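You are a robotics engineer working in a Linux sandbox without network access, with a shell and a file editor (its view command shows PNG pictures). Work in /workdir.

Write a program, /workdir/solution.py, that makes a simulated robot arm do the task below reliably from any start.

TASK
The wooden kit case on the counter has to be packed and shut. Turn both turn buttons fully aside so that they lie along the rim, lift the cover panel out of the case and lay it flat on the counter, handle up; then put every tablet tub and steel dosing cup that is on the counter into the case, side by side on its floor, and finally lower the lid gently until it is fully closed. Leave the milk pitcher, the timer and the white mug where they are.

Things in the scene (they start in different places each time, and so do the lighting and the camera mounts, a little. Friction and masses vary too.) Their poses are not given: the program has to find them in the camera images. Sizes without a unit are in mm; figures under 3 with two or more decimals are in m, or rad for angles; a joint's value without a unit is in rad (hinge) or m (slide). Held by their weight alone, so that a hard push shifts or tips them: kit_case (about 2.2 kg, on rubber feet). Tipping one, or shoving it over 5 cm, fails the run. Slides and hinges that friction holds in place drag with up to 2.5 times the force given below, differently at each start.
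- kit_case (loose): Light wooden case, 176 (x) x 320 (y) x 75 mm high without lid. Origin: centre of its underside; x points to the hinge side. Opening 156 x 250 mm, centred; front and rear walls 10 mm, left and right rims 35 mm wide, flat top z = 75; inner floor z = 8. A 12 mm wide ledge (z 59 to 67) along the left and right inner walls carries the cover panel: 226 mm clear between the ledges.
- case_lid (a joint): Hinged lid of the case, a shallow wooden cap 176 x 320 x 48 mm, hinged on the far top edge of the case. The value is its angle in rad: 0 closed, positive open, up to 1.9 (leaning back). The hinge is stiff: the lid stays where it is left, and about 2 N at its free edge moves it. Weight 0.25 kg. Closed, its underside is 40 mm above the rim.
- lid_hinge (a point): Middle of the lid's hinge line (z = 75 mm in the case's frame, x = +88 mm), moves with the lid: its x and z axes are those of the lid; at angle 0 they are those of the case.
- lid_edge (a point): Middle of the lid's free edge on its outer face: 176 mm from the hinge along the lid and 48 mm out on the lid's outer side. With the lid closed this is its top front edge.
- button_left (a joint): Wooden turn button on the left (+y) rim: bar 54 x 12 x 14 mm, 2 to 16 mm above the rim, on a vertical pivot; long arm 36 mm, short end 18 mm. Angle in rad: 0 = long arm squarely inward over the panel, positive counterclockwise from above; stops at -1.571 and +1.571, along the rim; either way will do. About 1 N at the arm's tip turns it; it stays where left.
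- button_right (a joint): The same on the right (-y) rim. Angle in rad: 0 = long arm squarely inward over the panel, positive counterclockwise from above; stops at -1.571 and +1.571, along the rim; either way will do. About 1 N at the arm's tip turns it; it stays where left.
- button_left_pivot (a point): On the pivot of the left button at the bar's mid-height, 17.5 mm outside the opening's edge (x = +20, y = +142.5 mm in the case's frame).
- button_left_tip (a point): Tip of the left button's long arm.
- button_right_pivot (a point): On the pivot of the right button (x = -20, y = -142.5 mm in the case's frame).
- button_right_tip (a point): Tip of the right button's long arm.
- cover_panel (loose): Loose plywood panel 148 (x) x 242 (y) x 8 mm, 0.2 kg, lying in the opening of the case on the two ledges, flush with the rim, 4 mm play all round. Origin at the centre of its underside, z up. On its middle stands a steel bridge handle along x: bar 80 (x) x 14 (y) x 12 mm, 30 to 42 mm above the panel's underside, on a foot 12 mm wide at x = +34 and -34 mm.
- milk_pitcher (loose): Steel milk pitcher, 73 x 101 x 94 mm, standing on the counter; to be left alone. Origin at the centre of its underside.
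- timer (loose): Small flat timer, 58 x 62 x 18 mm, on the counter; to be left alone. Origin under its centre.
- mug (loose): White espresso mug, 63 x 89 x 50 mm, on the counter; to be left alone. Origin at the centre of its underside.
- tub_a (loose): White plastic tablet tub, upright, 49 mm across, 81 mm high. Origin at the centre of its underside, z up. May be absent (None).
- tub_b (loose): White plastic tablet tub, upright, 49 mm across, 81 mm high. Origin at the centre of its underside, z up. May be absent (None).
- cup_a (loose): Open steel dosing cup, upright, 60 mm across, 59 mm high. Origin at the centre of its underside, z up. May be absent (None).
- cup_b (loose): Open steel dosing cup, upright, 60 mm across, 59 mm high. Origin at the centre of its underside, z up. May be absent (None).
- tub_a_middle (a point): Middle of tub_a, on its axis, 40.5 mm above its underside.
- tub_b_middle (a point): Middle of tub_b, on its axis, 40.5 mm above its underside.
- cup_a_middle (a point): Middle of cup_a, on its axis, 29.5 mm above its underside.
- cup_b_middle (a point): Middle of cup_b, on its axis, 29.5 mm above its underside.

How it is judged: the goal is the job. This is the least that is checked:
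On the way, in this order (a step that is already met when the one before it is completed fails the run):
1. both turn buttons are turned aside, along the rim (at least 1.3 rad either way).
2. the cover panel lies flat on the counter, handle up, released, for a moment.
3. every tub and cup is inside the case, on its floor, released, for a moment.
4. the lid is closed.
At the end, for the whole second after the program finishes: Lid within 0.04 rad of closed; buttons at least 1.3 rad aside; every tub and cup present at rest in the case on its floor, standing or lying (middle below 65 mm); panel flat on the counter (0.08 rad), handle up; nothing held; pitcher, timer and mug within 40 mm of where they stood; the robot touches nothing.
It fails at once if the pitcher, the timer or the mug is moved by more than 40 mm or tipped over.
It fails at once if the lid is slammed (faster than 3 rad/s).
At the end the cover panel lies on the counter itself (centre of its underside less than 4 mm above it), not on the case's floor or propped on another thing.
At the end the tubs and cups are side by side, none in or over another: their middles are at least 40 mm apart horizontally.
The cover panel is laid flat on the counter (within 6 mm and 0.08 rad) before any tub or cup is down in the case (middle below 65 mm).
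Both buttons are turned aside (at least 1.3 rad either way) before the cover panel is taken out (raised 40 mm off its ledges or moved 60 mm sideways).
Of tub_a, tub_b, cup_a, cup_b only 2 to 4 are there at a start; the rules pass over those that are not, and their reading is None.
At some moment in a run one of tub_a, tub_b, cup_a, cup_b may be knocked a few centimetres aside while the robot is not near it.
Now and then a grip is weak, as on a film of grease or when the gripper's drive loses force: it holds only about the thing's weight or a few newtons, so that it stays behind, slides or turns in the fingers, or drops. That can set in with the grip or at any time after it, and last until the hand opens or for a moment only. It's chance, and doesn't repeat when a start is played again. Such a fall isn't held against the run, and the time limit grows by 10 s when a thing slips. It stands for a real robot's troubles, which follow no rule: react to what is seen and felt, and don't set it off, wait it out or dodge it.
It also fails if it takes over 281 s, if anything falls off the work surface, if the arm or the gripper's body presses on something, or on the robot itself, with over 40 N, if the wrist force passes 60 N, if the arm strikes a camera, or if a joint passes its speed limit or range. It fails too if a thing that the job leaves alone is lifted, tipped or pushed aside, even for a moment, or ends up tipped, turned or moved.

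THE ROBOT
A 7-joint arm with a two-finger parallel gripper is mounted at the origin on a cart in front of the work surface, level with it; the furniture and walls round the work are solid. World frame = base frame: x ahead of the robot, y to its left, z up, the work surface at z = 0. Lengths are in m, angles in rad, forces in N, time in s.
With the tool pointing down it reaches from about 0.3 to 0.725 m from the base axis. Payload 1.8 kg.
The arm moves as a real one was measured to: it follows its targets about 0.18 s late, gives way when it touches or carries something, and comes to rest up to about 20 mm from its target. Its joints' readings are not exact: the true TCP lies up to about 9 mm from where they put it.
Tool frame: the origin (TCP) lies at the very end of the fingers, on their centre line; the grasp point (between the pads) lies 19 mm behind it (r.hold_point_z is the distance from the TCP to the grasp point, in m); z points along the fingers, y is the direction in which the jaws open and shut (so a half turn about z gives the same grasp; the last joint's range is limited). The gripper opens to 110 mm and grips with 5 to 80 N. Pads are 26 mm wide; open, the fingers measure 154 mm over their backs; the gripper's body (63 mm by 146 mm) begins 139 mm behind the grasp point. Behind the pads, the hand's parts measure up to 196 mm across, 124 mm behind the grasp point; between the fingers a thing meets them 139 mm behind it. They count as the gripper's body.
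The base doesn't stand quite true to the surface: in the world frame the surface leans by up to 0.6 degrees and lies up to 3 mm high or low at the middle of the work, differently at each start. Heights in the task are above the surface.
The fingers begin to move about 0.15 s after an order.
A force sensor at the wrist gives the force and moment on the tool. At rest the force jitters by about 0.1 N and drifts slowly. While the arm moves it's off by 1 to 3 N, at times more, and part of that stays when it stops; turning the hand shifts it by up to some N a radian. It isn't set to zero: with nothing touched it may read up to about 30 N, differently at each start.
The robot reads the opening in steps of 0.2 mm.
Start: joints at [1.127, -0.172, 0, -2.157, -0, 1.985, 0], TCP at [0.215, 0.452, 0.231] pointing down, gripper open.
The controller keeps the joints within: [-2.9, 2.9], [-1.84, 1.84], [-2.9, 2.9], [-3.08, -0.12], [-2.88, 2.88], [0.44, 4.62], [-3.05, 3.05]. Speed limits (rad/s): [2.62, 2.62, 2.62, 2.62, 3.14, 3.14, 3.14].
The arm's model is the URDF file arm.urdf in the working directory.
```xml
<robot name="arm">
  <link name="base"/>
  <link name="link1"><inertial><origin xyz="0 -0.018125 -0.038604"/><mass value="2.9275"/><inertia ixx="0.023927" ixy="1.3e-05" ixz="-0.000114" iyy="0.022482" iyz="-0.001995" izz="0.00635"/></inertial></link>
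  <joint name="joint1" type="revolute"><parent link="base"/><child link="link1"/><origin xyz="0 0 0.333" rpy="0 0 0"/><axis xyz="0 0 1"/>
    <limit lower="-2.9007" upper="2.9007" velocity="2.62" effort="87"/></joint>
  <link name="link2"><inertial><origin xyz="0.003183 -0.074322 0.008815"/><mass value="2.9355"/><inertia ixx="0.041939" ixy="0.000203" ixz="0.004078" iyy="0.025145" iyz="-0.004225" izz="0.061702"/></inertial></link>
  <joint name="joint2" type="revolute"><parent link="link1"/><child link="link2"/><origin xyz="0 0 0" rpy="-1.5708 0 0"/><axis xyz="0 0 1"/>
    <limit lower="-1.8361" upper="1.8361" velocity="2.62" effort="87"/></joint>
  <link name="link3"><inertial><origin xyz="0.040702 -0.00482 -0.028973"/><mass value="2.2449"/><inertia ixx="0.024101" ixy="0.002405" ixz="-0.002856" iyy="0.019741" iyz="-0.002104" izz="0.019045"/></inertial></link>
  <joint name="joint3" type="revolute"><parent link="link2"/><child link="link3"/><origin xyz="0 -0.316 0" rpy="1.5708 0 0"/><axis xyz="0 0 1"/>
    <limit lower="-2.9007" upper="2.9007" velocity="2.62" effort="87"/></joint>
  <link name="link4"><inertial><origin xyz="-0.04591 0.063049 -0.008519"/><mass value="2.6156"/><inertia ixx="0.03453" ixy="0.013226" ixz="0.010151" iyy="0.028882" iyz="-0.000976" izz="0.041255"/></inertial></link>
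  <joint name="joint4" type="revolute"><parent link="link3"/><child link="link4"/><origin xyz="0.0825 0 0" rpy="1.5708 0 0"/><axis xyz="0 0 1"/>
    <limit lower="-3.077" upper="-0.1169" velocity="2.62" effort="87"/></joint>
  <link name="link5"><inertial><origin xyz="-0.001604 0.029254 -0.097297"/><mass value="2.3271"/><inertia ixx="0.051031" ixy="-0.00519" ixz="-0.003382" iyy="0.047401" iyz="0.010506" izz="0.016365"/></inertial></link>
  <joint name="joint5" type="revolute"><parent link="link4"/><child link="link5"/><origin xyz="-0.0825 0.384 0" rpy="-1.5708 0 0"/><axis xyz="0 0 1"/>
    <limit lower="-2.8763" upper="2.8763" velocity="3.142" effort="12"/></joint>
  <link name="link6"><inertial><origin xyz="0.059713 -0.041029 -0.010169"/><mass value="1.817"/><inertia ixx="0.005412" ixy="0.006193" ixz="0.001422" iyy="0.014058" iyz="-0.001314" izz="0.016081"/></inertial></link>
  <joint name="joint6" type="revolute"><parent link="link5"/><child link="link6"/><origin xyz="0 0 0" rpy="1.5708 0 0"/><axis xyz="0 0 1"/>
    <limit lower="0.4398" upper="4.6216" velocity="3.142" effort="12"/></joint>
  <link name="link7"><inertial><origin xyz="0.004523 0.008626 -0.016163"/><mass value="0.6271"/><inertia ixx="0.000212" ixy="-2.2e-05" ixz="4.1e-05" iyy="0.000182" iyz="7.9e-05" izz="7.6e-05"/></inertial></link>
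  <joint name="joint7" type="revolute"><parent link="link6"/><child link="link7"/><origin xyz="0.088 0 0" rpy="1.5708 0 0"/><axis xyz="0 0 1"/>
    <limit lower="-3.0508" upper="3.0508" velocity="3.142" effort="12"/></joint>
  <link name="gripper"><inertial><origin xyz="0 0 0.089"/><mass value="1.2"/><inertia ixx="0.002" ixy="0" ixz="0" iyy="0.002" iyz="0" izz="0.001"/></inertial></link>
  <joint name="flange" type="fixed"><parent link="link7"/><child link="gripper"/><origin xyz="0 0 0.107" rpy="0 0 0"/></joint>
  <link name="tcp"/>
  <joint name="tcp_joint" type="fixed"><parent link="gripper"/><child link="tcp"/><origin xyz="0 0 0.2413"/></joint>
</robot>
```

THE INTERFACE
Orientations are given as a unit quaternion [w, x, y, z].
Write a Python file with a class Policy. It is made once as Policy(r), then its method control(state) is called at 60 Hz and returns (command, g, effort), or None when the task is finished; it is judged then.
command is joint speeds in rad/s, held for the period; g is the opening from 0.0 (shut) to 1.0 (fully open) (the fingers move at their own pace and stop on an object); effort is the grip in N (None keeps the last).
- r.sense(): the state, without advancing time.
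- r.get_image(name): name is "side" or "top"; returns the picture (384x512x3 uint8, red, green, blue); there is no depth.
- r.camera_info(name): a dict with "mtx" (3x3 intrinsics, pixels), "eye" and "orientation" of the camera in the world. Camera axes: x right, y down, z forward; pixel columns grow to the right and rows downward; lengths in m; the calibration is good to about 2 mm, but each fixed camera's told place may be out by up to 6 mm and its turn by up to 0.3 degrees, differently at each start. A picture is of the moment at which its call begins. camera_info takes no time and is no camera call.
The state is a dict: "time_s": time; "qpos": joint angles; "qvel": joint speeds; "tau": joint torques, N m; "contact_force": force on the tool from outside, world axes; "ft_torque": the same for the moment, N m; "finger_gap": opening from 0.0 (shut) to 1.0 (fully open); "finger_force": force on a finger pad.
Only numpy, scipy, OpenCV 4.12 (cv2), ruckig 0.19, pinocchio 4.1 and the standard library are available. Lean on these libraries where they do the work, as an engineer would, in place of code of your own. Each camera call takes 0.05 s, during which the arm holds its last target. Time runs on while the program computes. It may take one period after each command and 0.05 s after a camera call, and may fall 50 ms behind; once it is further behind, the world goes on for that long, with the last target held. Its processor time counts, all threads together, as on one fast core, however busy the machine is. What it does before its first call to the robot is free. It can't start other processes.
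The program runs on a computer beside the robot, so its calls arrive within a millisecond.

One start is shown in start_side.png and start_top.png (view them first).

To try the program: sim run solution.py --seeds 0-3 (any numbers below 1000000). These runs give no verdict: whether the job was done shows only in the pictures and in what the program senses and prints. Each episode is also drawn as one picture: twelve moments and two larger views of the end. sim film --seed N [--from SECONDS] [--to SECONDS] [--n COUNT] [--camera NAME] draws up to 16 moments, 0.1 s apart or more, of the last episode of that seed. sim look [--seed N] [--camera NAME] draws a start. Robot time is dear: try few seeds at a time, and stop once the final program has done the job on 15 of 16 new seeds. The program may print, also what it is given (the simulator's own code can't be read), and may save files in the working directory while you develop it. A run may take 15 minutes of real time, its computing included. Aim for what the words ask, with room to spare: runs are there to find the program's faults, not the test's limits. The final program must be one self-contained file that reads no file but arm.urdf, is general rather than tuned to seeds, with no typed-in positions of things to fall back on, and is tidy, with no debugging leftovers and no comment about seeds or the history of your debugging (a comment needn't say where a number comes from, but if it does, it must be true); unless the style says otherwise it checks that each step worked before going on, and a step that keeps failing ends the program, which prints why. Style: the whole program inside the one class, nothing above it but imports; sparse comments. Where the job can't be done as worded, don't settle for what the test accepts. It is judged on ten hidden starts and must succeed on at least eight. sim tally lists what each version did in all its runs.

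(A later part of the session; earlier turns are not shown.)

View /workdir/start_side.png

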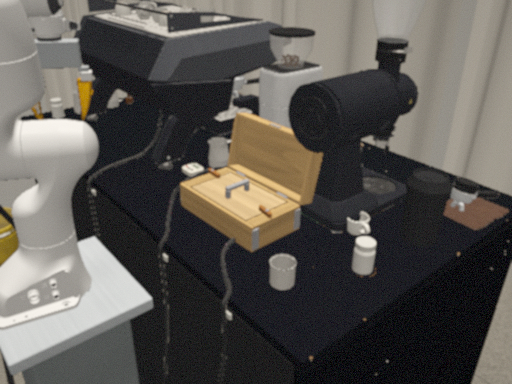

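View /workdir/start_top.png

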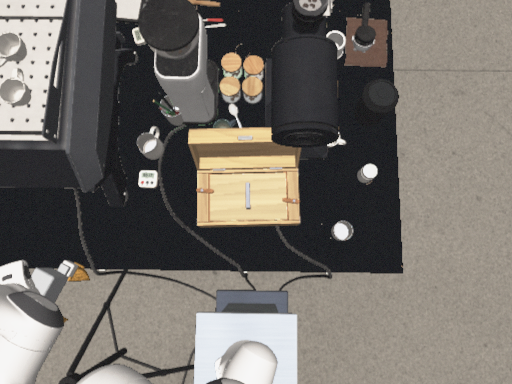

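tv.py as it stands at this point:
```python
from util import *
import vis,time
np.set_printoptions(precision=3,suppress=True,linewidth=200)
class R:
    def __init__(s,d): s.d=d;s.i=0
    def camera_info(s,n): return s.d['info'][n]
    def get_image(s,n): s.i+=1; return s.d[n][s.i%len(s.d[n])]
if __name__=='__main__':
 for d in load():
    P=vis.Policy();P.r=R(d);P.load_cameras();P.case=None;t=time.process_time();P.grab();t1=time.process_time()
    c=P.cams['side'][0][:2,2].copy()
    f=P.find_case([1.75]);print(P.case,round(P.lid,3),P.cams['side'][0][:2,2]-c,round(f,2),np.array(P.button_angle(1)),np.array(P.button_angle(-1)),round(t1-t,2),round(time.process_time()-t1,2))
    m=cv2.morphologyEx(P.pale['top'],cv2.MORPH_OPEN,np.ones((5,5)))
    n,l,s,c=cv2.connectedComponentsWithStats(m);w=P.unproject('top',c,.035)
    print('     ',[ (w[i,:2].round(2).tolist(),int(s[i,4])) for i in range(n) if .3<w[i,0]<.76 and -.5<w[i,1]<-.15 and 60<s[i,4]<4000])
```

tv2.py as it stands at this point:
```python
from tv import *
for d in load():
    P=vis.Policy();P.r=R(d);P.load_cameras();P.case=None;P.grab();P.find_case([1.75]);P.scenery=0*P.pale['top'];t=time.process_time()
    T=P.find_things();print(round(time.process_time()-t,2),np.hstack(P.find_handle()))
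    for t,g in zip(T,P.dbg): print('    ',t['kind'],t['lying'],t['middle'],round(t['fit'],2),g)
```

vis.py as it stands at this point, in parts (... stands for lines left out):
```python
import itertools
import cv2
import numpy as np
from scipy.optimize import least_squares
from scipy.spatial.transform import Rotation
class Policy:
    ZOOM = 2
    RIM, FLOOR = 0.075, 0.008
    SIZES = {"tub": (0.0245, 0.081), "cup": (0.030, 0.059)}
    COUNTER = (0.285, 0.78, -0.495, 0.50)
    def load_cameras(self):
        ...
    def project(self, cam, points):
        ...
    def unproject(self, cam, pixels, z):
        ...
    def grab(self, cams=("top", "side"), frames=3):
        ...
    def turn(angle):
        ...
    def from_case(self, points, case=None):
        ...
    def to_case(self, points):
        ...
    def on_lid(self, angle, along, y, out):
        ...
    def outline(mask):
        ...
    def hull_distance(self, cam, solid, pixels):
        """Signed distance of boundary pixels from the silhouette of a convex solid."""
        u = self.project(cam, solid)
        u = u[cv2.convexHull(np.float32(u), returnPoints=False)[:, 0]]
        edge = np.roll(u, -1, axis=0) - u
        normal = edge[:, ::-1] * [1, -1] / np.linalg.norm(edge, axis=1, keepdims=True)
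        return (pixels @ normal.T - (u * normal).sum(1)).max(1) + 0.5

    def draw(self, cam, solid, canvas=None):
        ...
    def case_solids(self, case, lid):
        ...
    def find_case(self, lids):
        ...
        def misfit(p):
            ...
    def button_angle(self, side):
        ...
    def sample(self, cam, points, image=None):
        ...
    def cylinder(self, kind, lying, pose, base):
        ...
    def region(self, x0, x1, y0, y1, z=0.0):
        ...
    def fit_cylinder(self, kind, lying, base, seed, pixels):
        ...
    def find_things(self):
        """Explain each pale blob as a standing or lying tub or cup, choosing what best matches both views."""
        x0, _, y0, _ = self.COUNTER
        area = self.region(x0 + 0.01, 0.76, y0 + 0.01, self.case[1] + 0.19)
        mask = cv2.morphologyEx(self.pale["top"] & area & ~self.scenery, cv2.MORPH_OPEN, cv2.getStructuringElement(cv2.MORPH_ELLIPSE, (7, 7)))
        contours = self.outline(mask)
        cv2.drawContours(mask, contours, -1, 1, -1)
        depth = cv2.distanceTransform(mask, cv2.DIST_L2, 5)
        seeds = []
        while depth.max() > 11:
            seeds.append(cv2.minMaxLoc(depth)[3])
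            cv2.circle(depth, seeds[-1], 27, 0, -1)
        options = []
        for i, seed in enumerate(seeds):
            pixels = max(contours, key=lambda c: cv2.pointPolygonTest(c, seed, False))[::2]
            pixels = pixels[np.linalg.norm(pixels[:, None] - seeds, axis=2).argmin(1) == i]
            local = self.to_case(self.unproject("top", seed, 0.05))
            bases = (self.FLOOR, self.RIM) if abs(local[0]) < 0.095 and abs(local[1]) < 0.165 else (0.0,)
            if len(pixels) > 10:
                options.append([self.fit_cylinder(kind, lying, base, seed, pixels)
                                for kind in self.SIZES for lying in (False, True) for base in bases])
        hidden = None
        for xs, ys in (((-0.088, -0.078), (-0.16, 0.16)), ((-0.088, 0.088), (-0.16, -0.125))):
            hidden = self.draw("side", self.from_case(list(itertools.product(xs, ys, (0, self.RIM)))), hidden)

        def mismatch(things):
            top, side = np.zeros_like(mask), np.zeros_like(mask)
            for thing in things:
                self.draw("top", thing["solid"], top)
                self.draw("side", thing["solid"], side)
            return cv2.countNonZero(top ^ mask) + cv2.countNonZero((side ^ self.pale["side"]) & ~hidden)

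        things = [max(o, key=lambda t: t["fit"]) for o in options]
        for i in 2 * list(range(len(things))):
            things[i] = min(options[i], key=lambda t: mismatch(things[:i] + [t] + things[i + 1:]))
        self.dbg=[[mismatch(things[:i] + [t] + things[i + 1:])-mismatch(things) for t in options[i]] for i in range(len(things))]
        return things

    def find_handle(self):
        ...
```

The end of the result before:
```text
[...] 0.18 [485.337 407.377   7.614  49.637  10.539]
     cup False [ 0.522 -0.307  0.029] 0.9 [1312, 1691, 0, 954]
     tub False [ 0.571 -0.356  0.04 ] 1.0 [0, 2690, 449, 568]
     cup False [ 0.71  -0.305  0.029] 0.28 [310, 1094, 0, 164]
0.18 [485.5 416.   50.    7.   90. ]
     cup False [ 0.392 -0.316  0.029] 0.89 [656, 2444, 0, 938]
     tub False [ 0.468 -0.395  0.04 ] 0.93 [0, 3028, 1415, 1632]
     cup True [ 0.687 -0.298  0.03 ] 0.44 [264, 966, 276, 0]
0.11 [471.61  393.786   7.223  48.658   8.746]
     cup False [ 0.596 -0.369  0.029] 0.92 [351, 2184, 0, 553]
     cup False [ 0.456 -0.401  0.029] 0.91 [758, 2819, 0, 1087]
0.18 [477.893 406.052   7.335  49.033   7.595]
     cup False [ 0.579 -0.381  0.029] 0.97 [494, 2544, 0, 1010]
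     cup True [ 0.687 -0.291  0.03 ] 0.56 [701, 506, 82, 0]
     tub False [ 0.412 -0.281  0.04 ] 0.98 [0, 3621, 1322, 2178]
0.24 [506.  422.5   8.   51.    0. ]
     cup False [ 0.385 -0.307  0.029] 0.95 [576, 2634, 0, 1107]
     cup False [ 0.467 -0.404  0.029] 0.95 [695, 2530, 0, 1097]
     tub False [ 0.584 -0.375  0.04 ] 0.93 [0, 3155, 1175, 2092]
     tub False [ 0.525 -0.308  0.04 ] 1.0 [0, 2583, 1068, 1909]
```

```bash
cd /workdir; cat > solution.py <<'E'
import itertools
from collections import deque

import cv2
import numpy as np
import pinocchio as pin
import ruckig
from scipy.interpolate import BPoly
from scipy.optimize import least_squares
from scipy.spatial.distance import cdist
from scipy.spatial.transform import Rotation


class Policy:
    """Packs and shuts the kit case.

    All planning is in the top camera's frame, which is tied to the arm's by touching the case.
    A pose is (x, y, z, yaw, lean): fingers down, the hand leaning back about the jaws' axis.
    """

    DT = 1 / 60
    ZOOM = 2
    RIM, FLOOR = 0.075, 0.008
    SIZES = {"tub": (0.0245, 0.081), "cup": (0.030, 0.059)}
    SLOTS = ((0.036, 0.052), (-0.036, 0.052), (0.036, -0.052), (-0.036, -0.052))
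    STROKE, PAD = 0.110, 0.013
    LEAN = 0.18
    TRAVEL = 0.17

    # Fixed furniture: the usable counter (x0, x1, y0, y1), the espresso machine's front, the grinder's barrel.
    COUNTER = (0.285, 0.76, -0.495, 0.52)
    MACHINE_X = 0.475
    GRINDER = ((0.62, -0.07), (0.62, -0.25), (0.80, -0.25))

    # Joint response, for feedforward.
    LAG = np.array([0.115, 0.16, 0.13, 0.155, 0.10, 0.095, 0.125])
    INERTIA = np.array([0.008, 0.013, 0.008, 0.012, 0.003, 0.003, 0.002])
    FRICTION = np.array([0.006, 0.014, 0.007, 0.014, 0.012, 0.015, 0.013])

    class Fault(Exception):
        pass

    def __init__(self, r):
        self.r = r
        self.model = pin.buildModelFromUrdf("arm.urdf")
        self.data = self.model.createData()
        self.tcp = self.model.getFrameId("tcp")
        self.cams, self.img, self.wood, self.pale = {}, {}, {}, {}
        self.case = self.lid = self.scenery = self.state = None
        self.to_arm = np.eye(4)
        self.forces = deque(maxlen=12)
        self.opening, self.effort = self.STROKE, 40.0
        self.held = None
        self.steps = self.job()

    def control(self, state):
        first, self.state = self.state is None, state
        self.forces.append(np.array(state["contact_force"]))
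        if first:
            self.start()
        try:
            next(self.steps)
        except StopIteration:
            return None
        except self.Fault as why:
            print(f"Stopped: {why}")
            return None
        return self.servo(), self.opening / self.STROKE, self.effort

    def start(self):
        self.target = np.array(self.state["qpos"])
        self.trim, self.slack = np.zeros(7), np.zeros(7)
        self.restart(self.target)
        p, R = self.forward(self.target)
        self.home = self.pose = np.r_[p, np.arctan2(R[1, 0], R[0, 0]), 0]
        for name in ("top", "side"):
            info = self.r.camera_info(name)
            K = np.array(info["mtx"], float)
            K[:2] *= self.ZOOM
            K[:2, 2] += (self.ZOOM - 1) / 2
            R = Rotation.from_quat(np.roll(info["orientation"], -1)).as_matrix()
            self.cams[name] = (K, R, np.array(info["eye"], float))

    # ---------------------------------------------------------------- the job

    def job(self):
        self.look()
        count = len(self.things)
        if not 2 <= count <= 4:
            raise self.Fault(f"found {count} tubs and cups, where there should be 2 to 4")
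        self.registered = False
        yield from self.repeat("turning the buttons", self.shut_buttons, self.turn_buttons, 4)
        yield from self.repeat("laying the panel on the counter", lambda: not self.panel_down(), self.move_panel, 5)
        yield from self.repeat("packing", lambda: len(self.packed()) < count or self.unpacked(), self.pack_one, count + 5)
        yield from self.repeat("turning the buttons back aside", self.shut_buttons, self.turn_buttons, 3)
        yield from self.repeat("closing the lid", lambda: self.lid > 0.03, self.close_lid, 3)
        print(f"Done: {count} things packed and the lid shut.")

    def repeat(self, name, pending, step, tries):
        """Do the step, stand back and look, until the pictures show nothing left of it."""
        why = "the pictures do not show it done"
        for _ in range(tries):
            if not pending():
                return
            try:
                yield from step()
            except self.Fault as fault:
                why = fault
                print(f"{self.state['time_s']:.0f} s, {name}: {why}")
                yield from self.withdraw()
            yield from self.travel(self.home)
            self.look()
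        if pending():
            raise self.Fault(f"{name} keeps failing: {why}")

    def withdraw(self):
        if self.gripping():
            yield from self.touch((0, 0, -1), self.pose[2] - 0.005, 5, speed=0.05)
        if self.held:
            yield from self.release()
        yield from self.move(np.r_[self.pose[:2], max(self.pose[2], self.TRAVEL), self.pose[3:]], speed=0.1, limit=35)

    def register(self):
        """Feel for the panel and two walls of the case, and shift the camera's frame on to the arm's."""
        self.opening, self.effort = 0, 30.0
        corner = self.PAD * np.sin(self.LEAN)
        yield from self.travel(self.case_pose(-0.03, 0.07, self.TRAVEL, lean=self.LEAN))
        heights = []
        for y in (0.07, -0.07):
            yield from self.move(self.case_pose(-0.03, y, 0.14, lean=self.LEAN))
            yield from self.move(self.case_pose(-0.03, y, self.RIM + 0.022, lean=self.LEAN), speed=0.15)
            heights.append((yield from self.probe((0, 0, -1), 0.045))[2] - corner - self.RIM)
            yield from self.move(self.case_pose(-0.03, y, 0.14, lean=self.LEAN))
        tilt = np.eye(4)
        tilt[2, :2] = (heights[0] - heights[1]) / 0.14 * self.turn(self.case[2])[:2, 1]
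        tilt[2, 3] = np.mean(heights) - tilt[2, :2] @ self.case[:2]
        self.reframe(tilt)

        misses = []
        for wall, inward, yaw in (((-0.088, -0.11), (1, 0), 0), ((-0.088, 0.11), (1, 0), 0), ((-0.05, 0.16), (0, -1), np.pi / 2)):
            touching = np.subtract(wall, np.multiply(inward, self.PAD))
            start = touching - np.multiply(inward, 0.028)
            yield from self.move(self.case_pose(*start, 0.115, yaw))
            yield from self.move(self.case_pose(*start, self.RIM - 0.015, yaw), speed=0.12, limit=12)
            hit = yield from self.probe(self.turn(self.case[2])[:, :2] @ inward, 0.055)
            misses.append((self.to_case(hit)[:2] - touching) @ np.abs(inward))
            yield from self.move(self.case_pose(*start, 0.115, yaw))
        twist = np.clip((misses[0] - misses[1]) / 0.22, -0.02, 0.02)
        shift = np.eye(4)
        shift[:3, :3] = self.turn(twist)
        centre = self.from_case((0, 0, 0))
        shift[:3, 3] = self.from_case((np.mean(misses[:2]), misses[2] + 0.05 * twist, 0)) - shift[:3, :3] @ centre
        self.reframe(shift)
        self.registered = True

    def shut_buttons(self):
        return [side for side in (1, -1) if abs(self.button_angle(side)) < 1.43]

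    def turn_buttons(self):
        sides = self.shut_buttons()
        self.opening, self.effort = 0, 30.0
        if self.registered:
            yield from self.travel(self.case_pose(-0.03, 0.12 * sides[0], self.TRAVEL, lean=self.LEAN))
        else:
            yield from self.register()
        for side in sides:
            rearward = side * self.button_angle(side)
            way = 1 if rearward > 0.7 else -1
            low = self.RIM + 0.0035 + self.PAD * np.sin(self.LEAN)

            def at(along, inward, z):
                return self.case_pose(0.02 * side + way * along, side * (0.1425 - inward), z, lean=self.LEAN)

            behind = -0.029 - 0.036 * np.sin(max(-way * rearward, 0))
            yield from self.move(at(behind, 0.026, 0.135))
            yield from self.move(at(behind, 0.026, low), speed=0.08, limit=10)
            yield from self.move(at(0.012, 0.028, low), at(0.021, 0.024, low), speed=0.04, limit=14)
            yield from self.touch(self.turn(self.case[2])[:, 1] * side, 0.02, 6, speed=0.012, rest=0)
            yield from self.move(at(0.021, 0.026, low + 0.004), speed=0.06)
            yield from self.move(at(0.021, 0.026, 0.135))

    def panel_down(self):
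        return self.handle is not None and self.handle[2] < 0.049 and abs(self.handle[4]) < 0.12

    def move_panel(self):
        if self.handle is None:
            raise self.Fault("the panel's handle is not in sight")
        x, y, top, yaw, _ = self.handle
        spot = self.panel_spot()
        self.opening = 0.05
        yield from self.travel((x, y, max(top + 0.03, self.TRAVEL), yaw, 0))
        yield from self.move((x, y, top + 0.005, yaw, 0))
        yield from self.touch((0, 0, -1), 0.033, 4, speed=0.04)
        yield from self.grip(0.010, 0.022, 60.0)
        below = self.where()[2] - (top - 0.042)
        high = self.RIM + 0.045 + below
        yield from self.move((x, y, max(high, self.pose[2] + 0.02), yaw, 0), speed=0.06, limit=14)
        clear = self.from_case((-0.02, 0.25, 0))
        yield from self.move((clear[0], max(clear[1], y), high, 0, 0), (*spot, high, 0, 0), speed=0.2, limit=14)
        yield from self.move((*spot, below + 0.04, 0, 0), speed=0.1, limit=14)
        if not (yield from self.touch((0, 0, -1), 0.06, 6, speed=0.025)):
            raise self.Fault("the panel did not meet the counter")
        yield from self.release(0.03)
        yield from self.move((*spot, self.TRAVEL, 0, 0))

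    def packed(self):
        return [t for t in self.things if t["base"] == self.FLOOR]

    def unpacked(self):
        return [t for t in self.things if t["base"] != self.FLOOR]

    def pack_one(self):
        if not self.unpacked():
            raise self.Fault("a tub or cup is missing")
        _, thing, yaw, opening = max((self.plan_grasp(t) for t in self.unpacked()), key=lambda plan: plan[0])
        height = 0.030 if thing["lying"] else 0.042
        carry = self.RIM + 0.045 + height

        def at(xy, z, yaw):
            pose = np.r_[xy[:2], z, yaw, self.LEAN]
            pose[:3] += self.r.hold_point_z * self.attitude(pose)[:, 2]
            return pose

        pick = thing["middle"]
        slot = self.plan_slot(thing, yaw)
        before = self.pale["side"]
        self.opening = opening
        yield from self.travel(at(pick, thing["base"] + 0.17, yaw))
        if self.has_moved(thing, before):
            raise self.Fault(f"the {thing['kind']} has moved")
        drop = self.pose[2] - at(pick, thing["base"] + height, yaw)[2]
        if (yield from self.touch((0, 0, -1), drop, 4, speed=0.07, rest=0)) and self.pose[2] > thing["base"] + height:
            raise self.Fault(f"the fingers met something on the way down to the {thing['kind']}")
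        yield from self.grip(0.036, 0.085, 40.0)
        yield from self.move(at(pick, max(carry, thing["base"] + height + 0.02), yaw), speed=0.15)
        # Come in over the side of the case, in front of the lid and the grinder.
        local = self.to_case(slot)
        gate = self.from_case((min(local[0], 0) - 0.02, np.clip(self.to_case(pick)[1], -0.24, 0.24), 0))
        yield from self.move(at(gate, carry, self.case[2]), at(slot, carry, self.case[2]), speed=0.2, limit=12)
        down = yield from self.touch((0, 0, -1), carry - self.FLOOR - height + 0.012, 3.5, speed=0.045)
        if down and self.pose[2] > at(slot, self.FLOOR + height + 0.048, 0)[2]:
            yield from self.move(at(slot, carry, self.case[2]), speed=0.1)
            yield from self.move(at(gate, carry, self.case[2]), at(pick, carry, yaw), speed=0.2, limit=12)
            raise self.Fault(f"the {thing['kind']} met something above the case's floor")
        yield from self.release()
        yield from self.move(at(slot, 0.19, self.case[2]), speed=0.15)

    def close_lid(self):
        """Push the lid's outer side with the shut fingers, keeping to the same spot on it all the way down."""
        self.opening, self.effort = 0, 30.0
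        lean, y = 0.2, 0.08

        def at(angle):
            along = min(angle, np.pi / 2 - lean)
            corner = self.on_lid(angle, 0.176, y, 0.048) - 0.032 * np.array([-np.cos(along), 0, np.sin(along)])
            return self.case_pose(*(corner + self.PAD * np.array([np.cos(lean), 0, np.sin(lean)])), lean=lean)

        first, last = self.lid + 0.15, 0.1
        over = at(first)
        over[:3] -= 0.08 * self.attitude(over)[:, 2]
        height = max(over[2], self.on_lid(self.lid, 0.176, y, 0)[2] + 0.04)
        yield from self.travel(self.case_pose(-0.06, y, height, lean=lean))
        yield from self.move(np.r_[over[:2], height, over[3:]], speed=0.2)
        yield from self.move(over)
        yield from self.move(at(first), speed=0.08, limit=10)
        yield from self.follow(lambda u: at(first + u * (last - first)), 0.18 * (first - last), 0.06, 20)
        yield from self.touch((0, 0, -1), 0.035, 10, speed=0.015, rest=0)
        yield from self.move(self.pose + (0, 0, 0.06, 0, 0), speed=0.15)

    # ---------------------------------------------------------------- planning

    def case_pose(self, x, y, z, yaw=0.0, lean=0.0):
        return np.r_[self.from_case((x, y, z)), self.case[2] + yaw, lean]

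    def panel_spot(self):
        """The barest panel-sized patch of counter left of the case."""
        x0, _, _, y1 = self.COUNTER
        left = self.from_case([(-0.088, 0.16, 0), (0.088, 0.16, 0)])[:, 1].max()
        xs, ys = np.arange(x0, self.MACHINE_X, 0.005), np.arange(left + 0.015, y1, 0.005)
        grid = np.stack(np.meshgrid(xs, ys, [0.0], indexing="ij"), -1)[:, :, 0]
        bright = self.sample("top", grid, self.img["top"]).max(2)
        clutter = np.maximum(bright - np.median(bright) - 12, 0) * (self.sample("top", grid, self.wood["top"]) == 0)
        cost = cv2.matchTemplate(np.float32(clutter), np.ones((35, 53), np.float32), cv2.TM_CCORR)
        cost += 5 * np.abs(np.arange(len(cost)) - (len(cost) - 1) / 2)[:, None] + np.arange(cost.shape[1])
        i, j = np.unravel_index(cost.argmin(), cost.shape)
        return xs[i + 17], ys[j + 26]

    @staticmethod
    def polyline(corners):
        return np.vstack([np.linspace(a, b, 30) for a, b in itertools.pairwise(corners)])[:, :2]

    def plan_grasp(self, thing):
        """The yaw and opening that keep fingers and hand clear of the surroundings, with a score."""
        low = [t["solid"][:, :2] for t in self.things if t is not thing] + [self.bystanders]
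        if thing["base"] == 0:
            low.append(self.polyline(self.from_case([(0.088, -0.16, 0), (-0.088, -0.16, 0), (-0.088, 0.16, 0)])))
        low = np.vstack(low)
        lid = self.from_case([(0.13, -0.16, 0), (0.088, -0.16, 0), (0.088, 0.16, 0)])
        tall = np.vstack([self.polyline(self.GRINDER), self.polyline(lid)])
        x, y, _ = thing["middle"]
        bearing = np.arctan2(y, x)
        if thing["lying"]:
            yaws = [(thing["axis"] - bearing + np.pi / 2) % np.pi - np.pi / 2 + bearing]
        else:
            yaws = bearing + np.linspace(-1.5, 1.5, 31)
        plans = []
        for yaw, play in itertools.product(yaws, (0.018, 0.009)):
            gap = self.SIZES[thing["kind"]][0] + play
            fingers = list(itertools.product((-self.PAD, 0, self.PAD), (-gap - 0.028, -gap - 0.014, -gap, gap, gap + 0.014, gap + 0.028)))
            hand = list(itertools.product((-0.03,), np.linspace(-0.08, 0.08, 7)))
            fingers, hand = (np.array(p) @ self.turn(yaw)[:2, :2].T + (x, y) for p in (fingers, hand))
            room = min(cdist(fingers, low).min(), cdist(hand, tall).min() - 0.04, 0.016)
            plans.append((room + 0.4 * play - 0.002 * abs(yaw - self.case[2]) + 0.03 * y, thing, yaw, 2 * gap))
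        return max(plans, key=lambda plan: plan[0])

    def plan_slot(self, thing, yaw):
        """The place on the case's floor with room for the thing and the fingers, filling from the far end."""
        step, half = 0.002, np.array([0.078, 0.113])
        cells = np.stack(np.meshgrid(*(np.arange(-h, h + step / 2, step) for h in half), indexing="ij"), -1)

        def fill(canvas, points, origin, value):
            cv2.fillConvexPoly(canvas, cv2.convexHull(np.int32(np.round((points[:, :2] - origin)[:, ::-1] / step))), value)

        free = np.uint8((np.abs(cells) < half - step / 2).all(-1))
        for other in self.packed():
            fill(free, self.to_case(other["solid"]), -half, 0)
        body = (thing["solid"] - thing["middle"]) @ self.turn(yaw)
        reach = body[:, 1].max() + 0.018
        shape = np.zeros((81, 81), np.uint8)
        fill(shape, body, -40 * step, 1)
        fill(shape, np.array(list(itertools.product((-self.PAD, self.PAD), (-reach, reach)))), -40 * step, 1)
        room = step * cv2.erode(cv2.distanceTransform(free, cv2.DIST_L2, 5), shape)
        detour = np.min([np.linalg.norm(cells - slot, axis=-1) + 0.008 * k for k, slot in enumerate(self.SLOTS)], axis=0)
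        score = np.minimum(room, 0.012) - 0.08 * detour - (room == 0)
        if room.max() == 0:
            raise self.Fault("no room is left on the case's floor")
        return self.from_case((*cells[np.unravel_index(score.argmax(), score.shape)], 0))

    # ---------------------------------------------------------------- motion

    @staticmethod
    def turn(angle):
        return pin.utils.rotate("z", float(angle))

    def attitude(self, pose):
        return self.turn(pose[3]) @ pin.utils.rotate("y", -float(pose[4])) @ np.diag([1.0, -1, -1])

    def forward(self, q):
        pin.framesForwardKinematics(self.model, self.data, q)
        frame = self.data.oMf[self.tcp]
        return frame.translation.copy(), frame.rotation.copy()

    def inverse(self, pose):
        p, R = (self.to_arm @ np.r_[pose[:3], 1])[:3], self.attitude(pose)
        q = self.wanted.copy()
        for _ in range(3):
            now, turned = self.forward(q)
            J = pin.computeFrameJacobian(self.model, self.data, q, self.tcp, pin.LOCAL_WORLD_ALIGNED)
            J = np.vstack([J, np.eye(7)[2]])
            q += np.linalg.solve(J.T @ J + 1e-5 * np.eye(7), J.T @ np.r_[p - now, pin.log3(R @ turned.T), -q[2]])
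        if np.linalg.norm(p - now) > 0.002 or min((q - self.model.lowerPositionLimit).min(), (self.model.upperPositionLimit - q).min()) < 0.06:
            self.restart(self.wanted)
            raise self.Fault("the place is out of reach")
        return q

    def where(self):
        return np.linalg.solve(self.to_arm, np.r_[self.forward(self.state["qpos"])[0], 1])[:3]

    def reframe(self, change):
        self.to_arm = self.to_arm @ change
        self.pose = np.r_[np.linalg.solve(change, np.r_[self.pose[:3], 1])[:3], self.pose[3:]]

    def restart(self, q):
        self.wanted = np.array(q)
        self.past = deque([self.wanted] * 6, maxlen=6)

    def servo(self):
        """Feed the arm's lag and friction forward, and close a PI loop on the path as it was a dead time ago."""
        self.past.append(self.wanted)
        step = self.past[-1] - self.past[-2]
        accel = (step - self.past[-2] + self.past[-3]) / self.DT**2
        error = self.past[0] - self.state["qpos"]
        self.slack = np.clip(self.slack + step / 0.002, -1, 1)
        self.trim = np.clip(self.trim + 4.5 * error * self.DT, -0.09, 0.09)
        target = self.wanted + self.LAG * step / self.DT + self.INERTIA * accel + self.FRICTION * self.slack + error + self.trim
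        limit = 0.7 * self.model.velocityLimit
        speed = np.clip((target - self.target) / self.DT, -limit, limit)
        self.target = self.target + speed * self.DT
        return speed

    def wait(self, seconds):
        for _ in range(round(seconds / self.DT)):
            yield

    def follow(self, path, length, speed, limit, stop=None):
        """Run along path(0..1); True if stop(force) ended it early. Too much force or a lost grip is a fault."""
        order, profile = ruckig.InputParameter(1), ruckig.Trajectory(1)
        order.target_position = [max(length, 1e-4)]
        order.max_velocity, order.max_acceleration, order.max_jerk = [speed], [min(0.9, 6 * speed)], [4.0]
        ruckig.Ruckig(1).calculate(order, profile)
        zero = np.mean(self.forces, axis=0)
        for t in np.arange(self.DT, profile.duration + 0.2, self.DT):
            pose = path(profile.at_time(min(t, profile.duration))[0][0] / order.target_position[0])
            self.wanted, self.pose = self.inverse(pose), pose
            yield
            force = np.mean(list(self.forces)[-3:], axis=0) - zero
            if self.held and not self.gripping():
                yield from self.brake()
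                raise self.Fault("the grip slipped")
            if stop and stop(force):
                self.halt()
                return True
            if np.linalg.norm(force) > limit:
                self.halt()
                raise self.Fault("the hand met something unexpected")
        return False

    def halt(self):
        self.pose = np.r_[self.where(), self.pose[3:]]
        self.restart(self.inverse(self.pose))

    def brake(self):
        self.restart(self.wanted)
        yield from self.wait(0.4)

    def move(self, *poses, speed=0.3, limit=22):
        """Move to the last pose: straight, or in a Bezier curve bent towards the others."""
        points = np.array([self.pose, *poses], float)
        length = np.linalg.norm(np.diff(points, axis=0) * (1, 1, 1, 0.25, 0.3), axis=1).max() * len(poses)
        yield from self.follow(BPoly(points[:, None], [0, 1]), length, speed, limit)

    def travel(self, goal):
        """Cross the counter along its front, away from the lid and the machines."""
        points = [np.array(p, float) for p in (self.pose, goal)]
        for p in points:
            p[0] = np.clip(p[0], 0.32, 0.42)
            p[2] = max(self.pose[2], goal[2], self.TRAVEL)
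        bends = [0.75 * points[0] + 0.25 * points[1], 0.25 * points[0] + 0.75 * points[1]]
        yield from self.move(*bends, goal, speed=0.45)

    def touch(self, direction, distance, force, speed, rest=0.25):
        """Advance until something both pushes back and stalls the hand; True if it did."""
        yield from self.wait(rest)
        direction, start = np.array(direction, float), self.pose
        trail = deque(maxlen=5)

        def stalled(felt):
            trail.append(self.where() @ direction)
            push = -felt @ direction
            return push > force + 6 or (push > force and trail[-1] - trail[0] < 0.6 * speed * 4 * self.DT)

        return (yield from self.follow(lambda u: start + np.r_[u * distance * direction, 0, 0], distance, speed, force + 14, stalled))

    def probe(self, direction, distance):
        if not (yield from self.touch(direction, distance, 3, speed=0.018)):
            raise self.Fault("the case is not where the cameras put it")
        return self.where()

    def gap(self):
        return self.state["finger_gap"] * self.STROKE

    def gripping(self):
        return self.held is not None and self.gap() > min(0.6 * self.held, 0.036)

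    def grip(self, thinnest, thickest, effort):
        self.opening, self.effort = 0, effort
        yield from self.wait(0.8)
        self.held = max(self.gap(), thinnest)
        if not thinnest < self.gap() < thickest:
            yield from self.release(0.03)
            raise self.Fault("the fingers did not close on it as expected")

    def release(self, play=0.012):
        self.opening = min(max(self.held, self.gap()) + play, self.STROKE)
        self.held = None
        yield from self.wait(0.6)

    # ---------------------------------------------------------------- vision

    def look(self):
        self.grab("top", "side")
        self.find_case()
        if self.scenery is None:
            self.learn_scenery()
        self.things = self.find_things()
        self.handle = self.find_handle()

    def grab(self, *cams):
        for cam in cams:
            img = np.mean([self.r.get_image(cam) for _ in range(3)], axis=0, dtype=np.float32)
            img = cv2.resize(img, None, fx=self.ZOOM, fy=self.ZOOM, interpolation=cv2.INTER_LINEAR)
            red, _, blue = cv2.split(img)
            warm = red - blue > np.maximum(0.14 * red, 24)
            self.img[cam] = img
            self.wood[cam] = np.uint8(warm & (red > 85))
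            self.pale[cam] = np.uint8(~warm & (red > 80))

    def project(self, cam, points):
        K, R, eye = self.cams[cam]
        u = (points - eye) @ (R @ K.T)
        return u[..., :2] / u[..., 2:]

    def unproject(self, pixels, z):
        K, R, eye = self.cams["top"]
        ray = np.insert(np.asarray(pixels, float), 2, 1.0, axis=-1) @ (R @ np.linalg.inv(K)).T
        return eye + ray * (z - eye[2]) / ray[..., 2:]

    def sample(self, cam, points, image):
        u = np.float32(self.project(cam, points))
        return cv2.remap(image, u[..., 0], u[..., 1], cv2.INTER_LINEAR)

    def draw(self, cam, *solids):
        canvas = np.zeros_like(self.pale[cam])
        for solid in solids:
            cv2.fillConvexPoly(canvas, cv2.convexHull(np.int32(self.project(cam, solid) * 8)), 1, shift=3)
        return canvas

    @staticmethod
    def box(xs, ys, zs):
        return np.array(list(itertools.product(xs, ys, zs)), float)

    @staticmethod
    def disc(size):
        return cv2.getStructuringElement(cv2.MORPH_ELLIPSE, (size, size))

    @staticmethod
    def outlines(mask):
        contours, _ = cv2.findContours(mask, cv2.RETR_EXTERNAL, cv2.CHAIN_APPROX_NONE)
        return [c[:, 0] for c in sorted(contours, key=cv2.contourArea, reverse=True)]

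    def hull_distance(self, cam, solid, pixels):
        """Signed distance of boundary pixels from the silhouette of a convex solid."""
        u = self.project(cam, solid)
        u = u[cv2.convexHull(np.float32(u), returnPoints=False)[:, 0]]
        edge = np.roll(u, -1, axis=0) - u
        normal = edge[:, ::-1] * [1, -1] / np.linalg.norm(edge, axis=1, keepdims=True)
        return (pixels @ normal.T - (u * normal).sum(1)).max(1) + 0.5

    def from_case(self, points, case=None):
        x, y, yaw = self.case if case is None else case
        return np.asarray(points, float) @ self.turn(yaw).T + [x, y, 0]

    def to_case(self, points):
        return (np.asarray(points, float) - [*self.case[:2], 0]) @ self.turn(self.case[2])

    def on_lid(self, angle, along, y, out):
        c, s = np.cos(angle), np.sin(angle)
        return np.array([0.088 - along * c + out * s, y, self.RIM + along * s + out * c])

    def case_solids(self, case, lid):
        cap = [self.on_lid(lid, *p) for p in self.box((0, 0.176), (-0.16, 0.16), (0, 0.048))]
        return self.from_case(self.box((-0.088, 0.088), (-0.16, 0.16), (0, self.RIM)), case), self.from_case(cap, case)

    def find_case(self):
        """Fit the case and its lid to the wood's outline; at first, also shift the side camera to agree with the top one."""
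        edges = {cam: self.outlines(self.wood[cam])[0][::4] for cam in self.cams}
        first = self.case is None
        if first:
            rim = self.unproject(edges["top"], self.RIM)
            self.case, self.lid = np.array([rim[:, 0].min() + 0.1, np.median(rim[:, 1]), 0.0]), 1.7

        def misfit(p):
            solids = self.case_solids(p[:3], p[3])
            views = (("top", edges["top"]), ("side", edges["side"] - (1000 * p[4:] if first else 0)))
            return np.concatenate([np.minimum(*[self.hull_distance(cam, s, px) for s in solids]) for cam, px in views])

        fits = []
        for lid, scales in ((self.lid, (6, 1) if first else (1,)), (0.0, (1,)), (0.9, (6, 1))):
            p = np.r_[self.case, lid, [0, 0] if first else []]
            for scale in scales:
                fit = least_squares(misfit, p, loss="cauchy", f_scale=scale, x_scale=[1, 1, 6, 6, 1, 1][:len(p)], ftol=1e-4, max_nfev=40)
                p = fit.x
            fits.append(fit)
        fit = min(fits, key=lambda f: f.cost)
        if np.mean(np.abs(fit.fun) < 2) < 0.25:
            raise self.Fault("the case cannot be made out in the pictures")
        self.case, self.lid = fit.x[:3], fit.x[3]
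        if first:
            self.cams["side"][0][:2, 2] += 1000 * fit.x[4:]

    def button_angle(self, side):
        """The direction from the pivot in which the wood is reddest."""
        pivot = np.array([0.02 * side, 0.1425 * side, self.RIM + 0.014])
        angles = np.linspace(-1.9, 1.9, 153)
        arm = self.box(np.linspace(0.019, 0.033, 8), (-0.003, 0, 0.003), (0,))
        points = np.array([pivot + arm @ self.turn(a - side * np.pi / 2).T for a in angles])
        rgb = self.sample("top", self.from_case(points), self.img["top"]).mean(1)
        tone = rgb[:, 1] / rgb[:, 0]
        weight = np.maximum(0.6 * tone.min() + 0.4 * np.median(tone) - tone, 1e-9)
        return np.average(angles, weights=weight * (np.abs(angles - angles[tone.argmin()]) < 0.4))

    def cylinder(self, kind, lying, pose, base):
        radius, height = self.SIZES[kind]
        a = np.linspace(0, 2 * np.pi, 20, endpoint=False)
        ring = radius * np.c_[np.cos(a), np.sin(a), 0 * a]
        points = np.vstack([ring - [0, 0, height / 2], ring + [0, 0, height / 2]])
        if lying:
            points = points[:, ::-1] @ self.turn(pose[2]).T
        return points + [pose[0], pose[1], base + (radius if lying else height / 2)]

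    def fit_cylinder(self, kind, lying, base, seed, pixels):
        def misfit(p):
            return self.hull_distance("top", self.cylinder(kind, lying, p, base), pixels)

        middle = self.unproject(seed, base + 0.03)[:2]
        starts = [np.r_[middle, yaw] for yaw in (-1.2, -0.4, 0.4, 1.2)] if lying else [middle]
        fits = [least_squares(misfit, p, loss="cauchy", x_scale=[0.01, 0.01, 0.3][:len(p)], ftol=1e-3, max_nfev=15) for p in starts]
        fit = min(fits, key=lambda f: f.cost)
        solid = self.cylinder(kind, lying, fit.x, base)
        return dict(kind=kind, lying=lying, base=base, solid=solid, middle=solid.mean(0),
                    axis=fit.x[2] if lying else None, fit=np.mean(np.abs(fit.fun) < 1.5))

    def pale_blobs(self):
        x0, x1, y0, _ = self.COUNTER
        area = self.draw("top", self.box((x0 + 0.01, x1), (y0 + 0.01, self.case[1] + 0.19), (0,)))
        return cv2.morphologyEx(self.pale["top"] & area & ~self.scenery, cv2.MORPH_OPEN, self.disc(7))

    def learn_scenery(self):
        """Whatever is pale at the start and is no tub or cup, such as the mug, is to be left alone from then on."""
        self.scenery = self.draw("top")
        ours = [t["solid"] for t in self.find_things() if t["fit"] > 0.72 or np.hypot(*t["middle"][:2]) < 0.71]
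        known = self.draw("top", *ours, *self.case_solids(self.case, self.lid))
        rest = self.pale_blobs() & ~cv2.dilate(known, self.disc(9))
        self.bystanders = self.unproject(np.argwhere(rest)[::10, ::-1], 0.04)[:, :2]
        self.scenery = cv2.dilate(rest, self.disc(5))

    def find_things(self):
        """Explain each pale blob as a standing or lying tub or cup, choosing what best matches both views."""
        mask = self.pale_blobs()
        contours = self.outlines(mask)
        cv2.drawContours(mask, contours, -1, 1, -1)
        depth = cv2.distanceTransform(mask, cv2.DIST_L2, 5)
        seeds = []
        while depth.max() > 11:
            seeds.append(cv2.minMaxLoc(depth)[3])
            cv2.circle(depth, seeds[-1], 27, 0, -1)
        options = []
        for i, seed in enumerate(seeds):
            pixels = max(contours, key=lambda c: cv2.pointPolygonTest(c, seed, False))[::2]
            pixels = pixels[cdist(pixels, seeds).argmin(1) == i]
            x, y, _ = np.abs(self.to_case(self.unproject(seed, 0.05)))
            bases = (0.0,) if x > 0.095 or y > 0.165 else (self.FLOOR,) if x < 0.062 and y < 0.1 else (self.FLOOR, self.RIM)
            if len(pixels) > 10:
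                options.append([self.fit_cylinder(*shape, seed, pixels) for shape in itertools.product(self.SIZES, (False, True), bases)])
        walls = (self.box((-0.088, -0.078), (-0.16, 0.16), (0, self.RIM)), self.box((-0.088, 0.088), (-0.16, -0.125), (0, self.RIM)))
        hidden = self.draw("side", *map(self.from_case, walls))

        def mismatch(things):
            top, side = (self.draw(cam, *(t["solid"] for t in things)) for cam in ("top", "side"))
            return cv2.countNonZero(top ^ mask) + cv2.countNonZero((side ^ self.pale["side"]) & ~hidden)

        things = [max(o, key=lambda t: t["fit"]) for o in options]
        for i in 2 * list(range(len(things))):
            things[i] = min(options[i], key=lambda t: mismatch(things[:i] + [t] + things[i + 1:]))
        return things

    def has_moved(self, thing, before):
        """With the hand above a thing, see from the side whether it is still where it was."""
        self.grab("side")
        inside = self.draw("side", thing["solid"])
        ring = cv2.dilate(inside, self.disc(21)) & ~inside
        gone = inside & before & ~self.pale["side"] & ~self.wood["side"]
        come = ring & ~before & self.pale["side"]
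        return gone.sum() + come.sum() > 0.12 * inside.sum()

    def find_handle(self):
        """(x, y, z, yaw, slope) of the handle's top: the steel strip on wood from above, its height from the side."""
        steel = {cam: np.uint8((img[..., 0] - img[..., 2] < 0.07 * img[..., 0]) & (img[..., 0] > 80)) for cam, img in self.img.items()}
        area = self.draw("top", self.box((self.COUNTER[0] - 0.03, 0.7), (-0.3, self.COUNTER[3]), (0,)))
        for contour in self.outlines(steel["top"] & area):
            centre, size, angle = cv2.minAreaRect(contour)
            if not (40 < max(size) < 65 and 4 < min(size) < 22):
                continue
            around = self.draw("top")
            cv2.polylines(around, [np.int32(cv2.boxPoints((centre, np.add(size, 12), angle)))], True, 1, 3)
            if self.wood["top"][around > 0].mean() < 0.85:
                continue
            along = cv2.fitLine(contour, cv2.DIST_L2, 0, 0.01, 0.01)[:2, 0]
            line = centre + np.linspace(-0.42, 0.42, 15)[:, None] * max(size) * along
            tries = self.box(np.arange(0.02, 0.19, 0.002), np.linspace(-0.6, 0.6, 25), (0,))
            bars = np.array([self.unproject(line, z + slope * np.linspace(-0.034, 0.034, 15)[:, None]) for z, slope, _ in tries])
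            seen = cv2.GaussianBlur(np.float32(steel["side"]), None, 2)
            backed = cv2.blur(np.float32(self.wood["side"]), (31, 31))
            score = self.sample("side", bars, seen * np.minimum(backed, 0.3)).mean(1) - 0.02 * np.abs(tries[:, 1])
            bar = bars[score.argmax()]
            dx, dy, _ = bar[-1] - bar[0]
            return np.r_[bar.mean(0) + (0, 0, 0.006), np.arctan(dy / dx), tries[score.argmax(), 1]]
        return None
E
cat > tv2.py <<'E'
from tv import *
import solution
for d in load():
    P=solution.Policy(R(d));P.state=d['st'];P.start();t=time.process_time();P.look()
    print(round(time.process_time()-t,2),P.case,round(P.lid,2),len(P.things),P.to_case(P.handle[:3])*1e3,P.handle[3]-P.case[2],P.handle[4],np.array([P.button_angle(1),P.button_angle(-1)]),np.array(P.panel_spot()),len(P.bystanders))
    for t in P.things:
        g=P.plan_grasp(t);print('      ',t['kind'],t['lying'],t['middle'],np.array([g[0],g[2],g[3]]),P.to_case(P.plan_slot(t,g[2])))
E
OMP_NUM_THREADS=1 python3 tv2.py
```

```text
1.16 [ 0.507 -0.002 -0.147] 1.78 4 [  0.271   1.792 108.   ] -0.00048169714865636815 0.0 [0.282 0.208] [0.375 0.369] 73
       cup False [ 0.517 -0.316  0.029] [ 0.014 -0.149  0.096] [0.036 0.051 0.   ]
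       cup False [ 0.594 -0.374  0.029] [ 0.012 -0.162  0.096] [0.036 0.051 0.   ]
       tub False [ 0.388 -0.29   0.04 ] [ 0.014 -0.142  0.085] [0.036 0.051 0.   ]
       tub False [ 0.453 -0.385  0.04 ] [ 0.011 -0.004  0.085] [0.036 0.051 0.   ]
0.94 [ 0.518  0.019 -0.124] 1.83 3 [ -1.07   0.52 108.  ] -0.005104550032510383 0.0 [0.009 0.293] [0.37  0.369] 71
       cup False [ 0.451 -0.379  0.029] [ 0.012 -0.099  0.096] [0.036 0.051 0.   ]
       tub False [ 0.394 -0.298  0.04 ] [ 0.014 -0.147  0.085] [0.036 0.051 0.   ]
       tub False [ 0.569 -0.371  0.04 ] [ 0.012 -0.079  0.085] [0.036 0.051 0.   ]
0.82 [ 0.48   0.035 -0.031] 1.8 2 [  0.197  -0.423 106.   ] 0.0005571769921171033 0.0 [-0.077  0.129] [0.37  0.373] 180
       cup False [ 0.527 -0.302  0.029] [ 0.014 -0.02   0.096] [0.036 0.051 0.   ]
       tub False [ 0.465 -0.392  0.04 ] [ 0.011 -0.     0.085] [0.036 0.051 0.   ]
0.89 [ 0.47  -0.009  0.026] 1.79 3 [ -2.053   0.141 108.   ] -0.003785415227681232 0.0 [-0.293 -0.023] [0.37  0.359] 136
       cup False [ 0.401 -0.309  0.029] [0.014 0.044 0.096] [0.036 0.051 0.   ]
       tub False [ 0.509 -0.32   0.04 ] [0.013 0.238 0.085] [0.036 0.051 0.   ]
       tub False [ 0.474 -0.407  0.04 ] [0.01  0.291 0.085] [0.036 0.051 0.   ]
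1.14 [ 0.486  0.    -0.12 ] 1.71 4 [ -0.595   2.197 108.   ] 0.0025584933751817557 0.0 [0.059 0.096] [0.375 0.37 ] 88
       cup False [ 0.395 -0.302  0.029] [ 0.014 -0.153  0.096] [0.036 0.051 0.   ]
       cup False [ 0.512 -0.305  0.029] [0.013 0.163 0.096] [0.036 0.051 0.   ]
       tub False [ 0.469 -0.379  0.04 ] [0.011 0.219 0.085] [0.036 0.051 0.   ]
       tub False [ 0.598 -0.38   0.04 ] [ 0.012 -0.165  0.085] [0.036 0.051 0.   ]
0.91 [ 0.514  0.035 -0.069] 1.66 4 [ -2.746  -0.249 108.   ] 0.006360940674794993 0.0 [0.21  0.147] [0.375 0.366] 58
       cup False [ 0.47  -0.399  0.029] [0.011 0.195 0.096] [0.036 0.051 0.   ]
       cup False [ 0.392 -0.303  0.029] [ 0.014 -0.058  0.096] [0.036 0.051 0.   ]
       tub False [ 0.5   -0.298  0.04 ] [0.013 0.262 0.085] [0.036 0.051 0.   ]
       tub False [ 0.57 -0.37  0.04] [ 0.012 -0.076  0.085] [0.036 0.051 0.   ]
0.61 [ 0.502  0.041 -0.078] 1.81 2 [ -2.901   0.946 108.   ] -0.00110949775750456 0.0 [-0.079 -0.049] [0.37  0.368] 116
       cup False [ 0.531 -0.311  0.029] [ 0.014 -0.23   0.096] [0.036 0.051 0.   ]
       tub False [ 0.572 -0.39   0.04 ] [ 0.011 -0.298  0.085] [0.036 0.051 0.   ]
0.6 [ 0.496  0.003 -0.034] 1.81 3 [  1.781   0.301 108.   ] 0.004700779075159617 0.0 [-0.189 -0.305] [0.375 0.371] 122
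       cup False [ 0.588 -0.371  0.029] [ 0.012 -0.062  0.096] [0.036 0.051 0.   ]
       tub False [ 0.412 -0.317  0.04 ] [ 0.014 -0.056  0.085] [0.036 0.051 0.   ]
       tub False [ 0.514 -0.298  0.04 ] [ 0.014 -0.025  0.085] [0.036 0.051 0.   ]
0.69 [0.485 0.045 0.089] 1.69 3 [  0.418   0.687 108.   ] 0.0023327524075014705 0.0 [-0.045 -0.132] [0.37  0.357] 132
       cup False [ 0.393 -0.316  0.029] [0.014 0.123 0.096] [0.036 0.051 0.   ]
       tub False [ 0.458 -0.408  0.04 ] [0.011 0.073 0.085] [0.036 0.051 0.   ]
       tub False [ 0.579 -0.395  0.04 ] [0.011 0.102 0.085] [0.036 0.051 0.   ]
0.86 [0.524 0.002 0.084] 1.67 3 [ -1.031   1.91  110.   ] 0.0013372437775339419 0.0 [-0.068  0.05 ] [0.375 0.369] 113
       cup False [ 0.53  -0.308  0.029] [0.014 0.074 0.096] [0.036 0.051 0.   ]
       tub False [ 0.393 -0.314  0.04 ] [0.014 0.125 0.085] [0.036 0.051 0.   ]
       tub False [ 0.606 -0.363  0.04 ] [0.012 0.06  0.085] [0.036 0.051 0.   ]
0.81 [ 0.465  0.014 -0.137] 1.84 3 [ -1.989   1.677 108.   ] -0.00039255124209847114 0.0 [ 0.032 -0.006] [0.38  0.374] 179
       cup False [ 0.393 -0.297  0.029] [ 0.014 -0.147  0.096] [0.036 0.051 0.   ]
       cup False [ 0.462 -0.392  0.029] [ 0.011 -0.103  0.096] [0.036 0.051 0.   ]
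       tub False [ 0.509 -0.286  0.04 ] [ 0.014 -0.012  0.085] [0.036 0.051 0.   ]
0.49 [ 0.521 -0.003 -0.108] 1.76 2 [  1.446  -0.897 108.   ] -8.249968917874162e-05 0.0 [0.344 0.142] [0.375 0.37 ] 39
       tub False [ 0.395 -0.296  0.04 ] [ 0.014 -0.142  0.085] [0.036 0.051 0.   ]
       tub False [ 0.473 -0.403  0.04 ] [ 0.011 -0.106  0.085] [0.036 0.051 0.   ]
0.74 [ 0.483  0.05  -0.099] 1.8 4 [ -3.983  -0.934 108.   ] 0.003934701456574208 0.0 [ 0.069 -0.165] [0.375 0.368] 101
       cup False [ 0.459 -0.394  0.029] [ 0.011 -0.01   0.096] [0.036 0.051 0.   ]
       cup False [ 0.598 -0.386  0.029] [ 0.012 -0.074  0.096] [0.036 0.051 0.   ]
       tub False [ 0.401 -0.308  0.04 ] [ 0.014 -0.055  0.085] [0.036 0.051 0.   ]
       tub False [ 0.505 -0.291  0.04 ] [ 0.014 -0.023  0.085] [0.036 0.051 0.   ]
0.71 [ 0.525  0.043 -0.068] 1.85 4 [ -1.481   0.845 112.   ] -0.00307000329884477 0.0 [ 0.323 -0.139] [0.38  0.374] 56
       cup False [ 0.419 -0.312  0.029] [ 0.014 -0.139  0.096] [0.036 0.051 0.   ]
       cup False [ 0.525 -0.307  0.029] [ 0.014 -0.028  0.096] [0.036 0.051 0.   ]
       tub False [ 0.466 -0.392  0.04 ] [ 0.009 -1.199  0.085] [0.036 0.051 0.   ]
       tub False [ 0.595 -0.366  0.04 ] [ 0.012 -0.051  0.085] [0.036 0.051 0.   ]
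0.7 [0.512 0.012 0.115] 1.75 4 [ -0.546   0.136 108.   ] -0.003557591495267201 0.0 [0.037 0.168] [0.37  0.366] 90
       cup False [ 0.387 -0.292  0.029] [0.014 0.153 0.096] [0.036 0.051 0.   ]
       cup False [ 0.461 -0.4    0.029] [0.011 0.085 0.096] [0.036 0.051 0.   ]
       tub False [ 0.583 -0.365  0.04 ] [0.012 0.141 0.085] [0.036 0.051 0.   ]
       tub False [ 0.508 -0.295  0.04 ] [0.014 0.074 0.085] [0.036 0.051 0.   ]
0.58 [ 0.507  0.039 -0.137] 1.75 2 [ -1.164  -0.969 110.   ] 0.0040359873272191316 0.0 [0.281 0.226] [0.37  0.369] 110
       tub False [ 0.411 -0.296  0.04 ] [ 0.014 -0.123  0.085] [0.036 0.051 0.   ]
       tub False [ 0.599 -0.364  0.04 ] [ 0.012 -0.046  0.085] [0.036 0.051 0.   ]
0.72 [ 0.497  0.006 -0.044] 1.66 4 [ -2.033  -0.957 108.   ] -0.0036885246117305606 0.0 [ 0.101 -0.09 ] [0.37  0.359] 133
       cup False [ 0.471 -0.4    0.029] [0.011 0.197 0.096] [0.036 0.051 0.   ]
       cup False [ 0.506 -0.294  0.029] [0.014 0.273 0.096] [0.036 0.051 0.   ]
       tub False [ 0.402 -0.318  0.04 ] [ 0.014 -0.069  0.085] [0.036 0.051 0.   ]
       tub False [ 0.579 -0.394  0.04 ] [0.011 0.003 0.085] [0.036 0.051 0.   ]
0.45 [ 0.51  -0.007 -0.042] 1.81 2 [  0.486   0.118 106.   ] -0.0004432228384088355 0.0 [-0.326 -0.142] [0.37  0.372] 67
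       cup False [ 0.578 -0.361  0.029] [ 0.012 -0.058  0.096] [0.036 0.051 0.   ]
       tub False [ 0.44 -0.39  0.04] [ 0.011 -0.025  0.085] [0.036 0.051 0.   ]
0.43 [ 0.493  0.051 -0.131] 1.71 2 [ -0.389   0.916 106.   ] 0.01232852282900089 0.0 [0.227 0.276] [0.375 0.376] 106
       cup False [ 0.469 -0.39   0.029] [ 0.011 -0.094  0.096] [0.036 0.051 0.   ]
       cup False [ 0.589 -0.361  0.029] [ 0.012 -0.05   0.096] [0.036 0.051 0.   ]
0.48 [ 0.491  0.035 -0.125] 1.74 2 [ -1.28   0.55 106.  ] 0.00879063212708725 0.0 [-0.296 -0.029] [0.37  0.369] 111
       cup False [ 0.522 -0.307  0.029] [ 0.014 -0.131  0.096] [0.036 0.051 0.   ]
       tub False [ 0.571 -0.356  0.04 ] [ 0.012 -0.258  0.085] [0.036 0.051 0.   ]
0.54 [0.479 0.006 0.012] 1.8 2 [ -0.98   -0.209 108.   ] -0.002655581516467465 0.0 [-0.019  0.096] [0.375 0.357] 154
       cup False [ 0.392 -0.316  0.029] [0.014 0.022 0.096] [0.036 0.051 0.   ]
       tub False [ 0.468 -0.395  0.04 ] [ 0.011 -0.     0.085] [0.036 0.051 0.   ]
0.42 [ 0.508  0.02  -0.116] 1.8 2 [ -1.756   1.957 108.   ] -0.006135139620181071 0.0 [-0.034  0.012] [0.375 0.364] 63
       cup False [ 0.596 -0.369  0.029] [ 0.012 -0.054  0.096] [0.036 0.051 0.   ]
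       cup False [ 0.456 -0.401  0.029] [ 0.011 -0.121  0.096] [0.036 0.051 0.   ]
0.5 [ 0.518  0.027 -0.115] 1.87 2 [  1.397   2.412 110.   ] -0.010962551921794392 0.0 [ 0.181 -0.153] [0.375 0.376] 139
       cup False [ 0.579 -0.381  0.029] [ 0.012 -0.081  0.096] [0.036 0.051 0.   ]
       tub False [ 0.412 -0.281  0.04 ] [ 0.015 -0.099  0.085] [0.036 0.051 0.   ]
0.64 [ 0.486 -0.01   0.048] 1.67 4 [ -0.383   1.309 110.   ] -0.019493871251502527 0.0 [0.011 0.109] [0.37  0.359] 135
       cup False [ 0.385 -0.307  0.029] [0.014 0.026 0.096] [0.036 0.051 0.   ]
       cup False [ 0.467 -0.404  0.029] [0.011 0.087 0.096] [0.036 0.051 0.   ]
       tub False [ 0.584 -0.375  0.04 ] [0.012 0.029 0.085] [0.036 0.051 0.   ]
       tub False [ 0.525 -0.308  0.04 ] [0.014 0.07  0.085] [0.036 0.051 0.   ]
```

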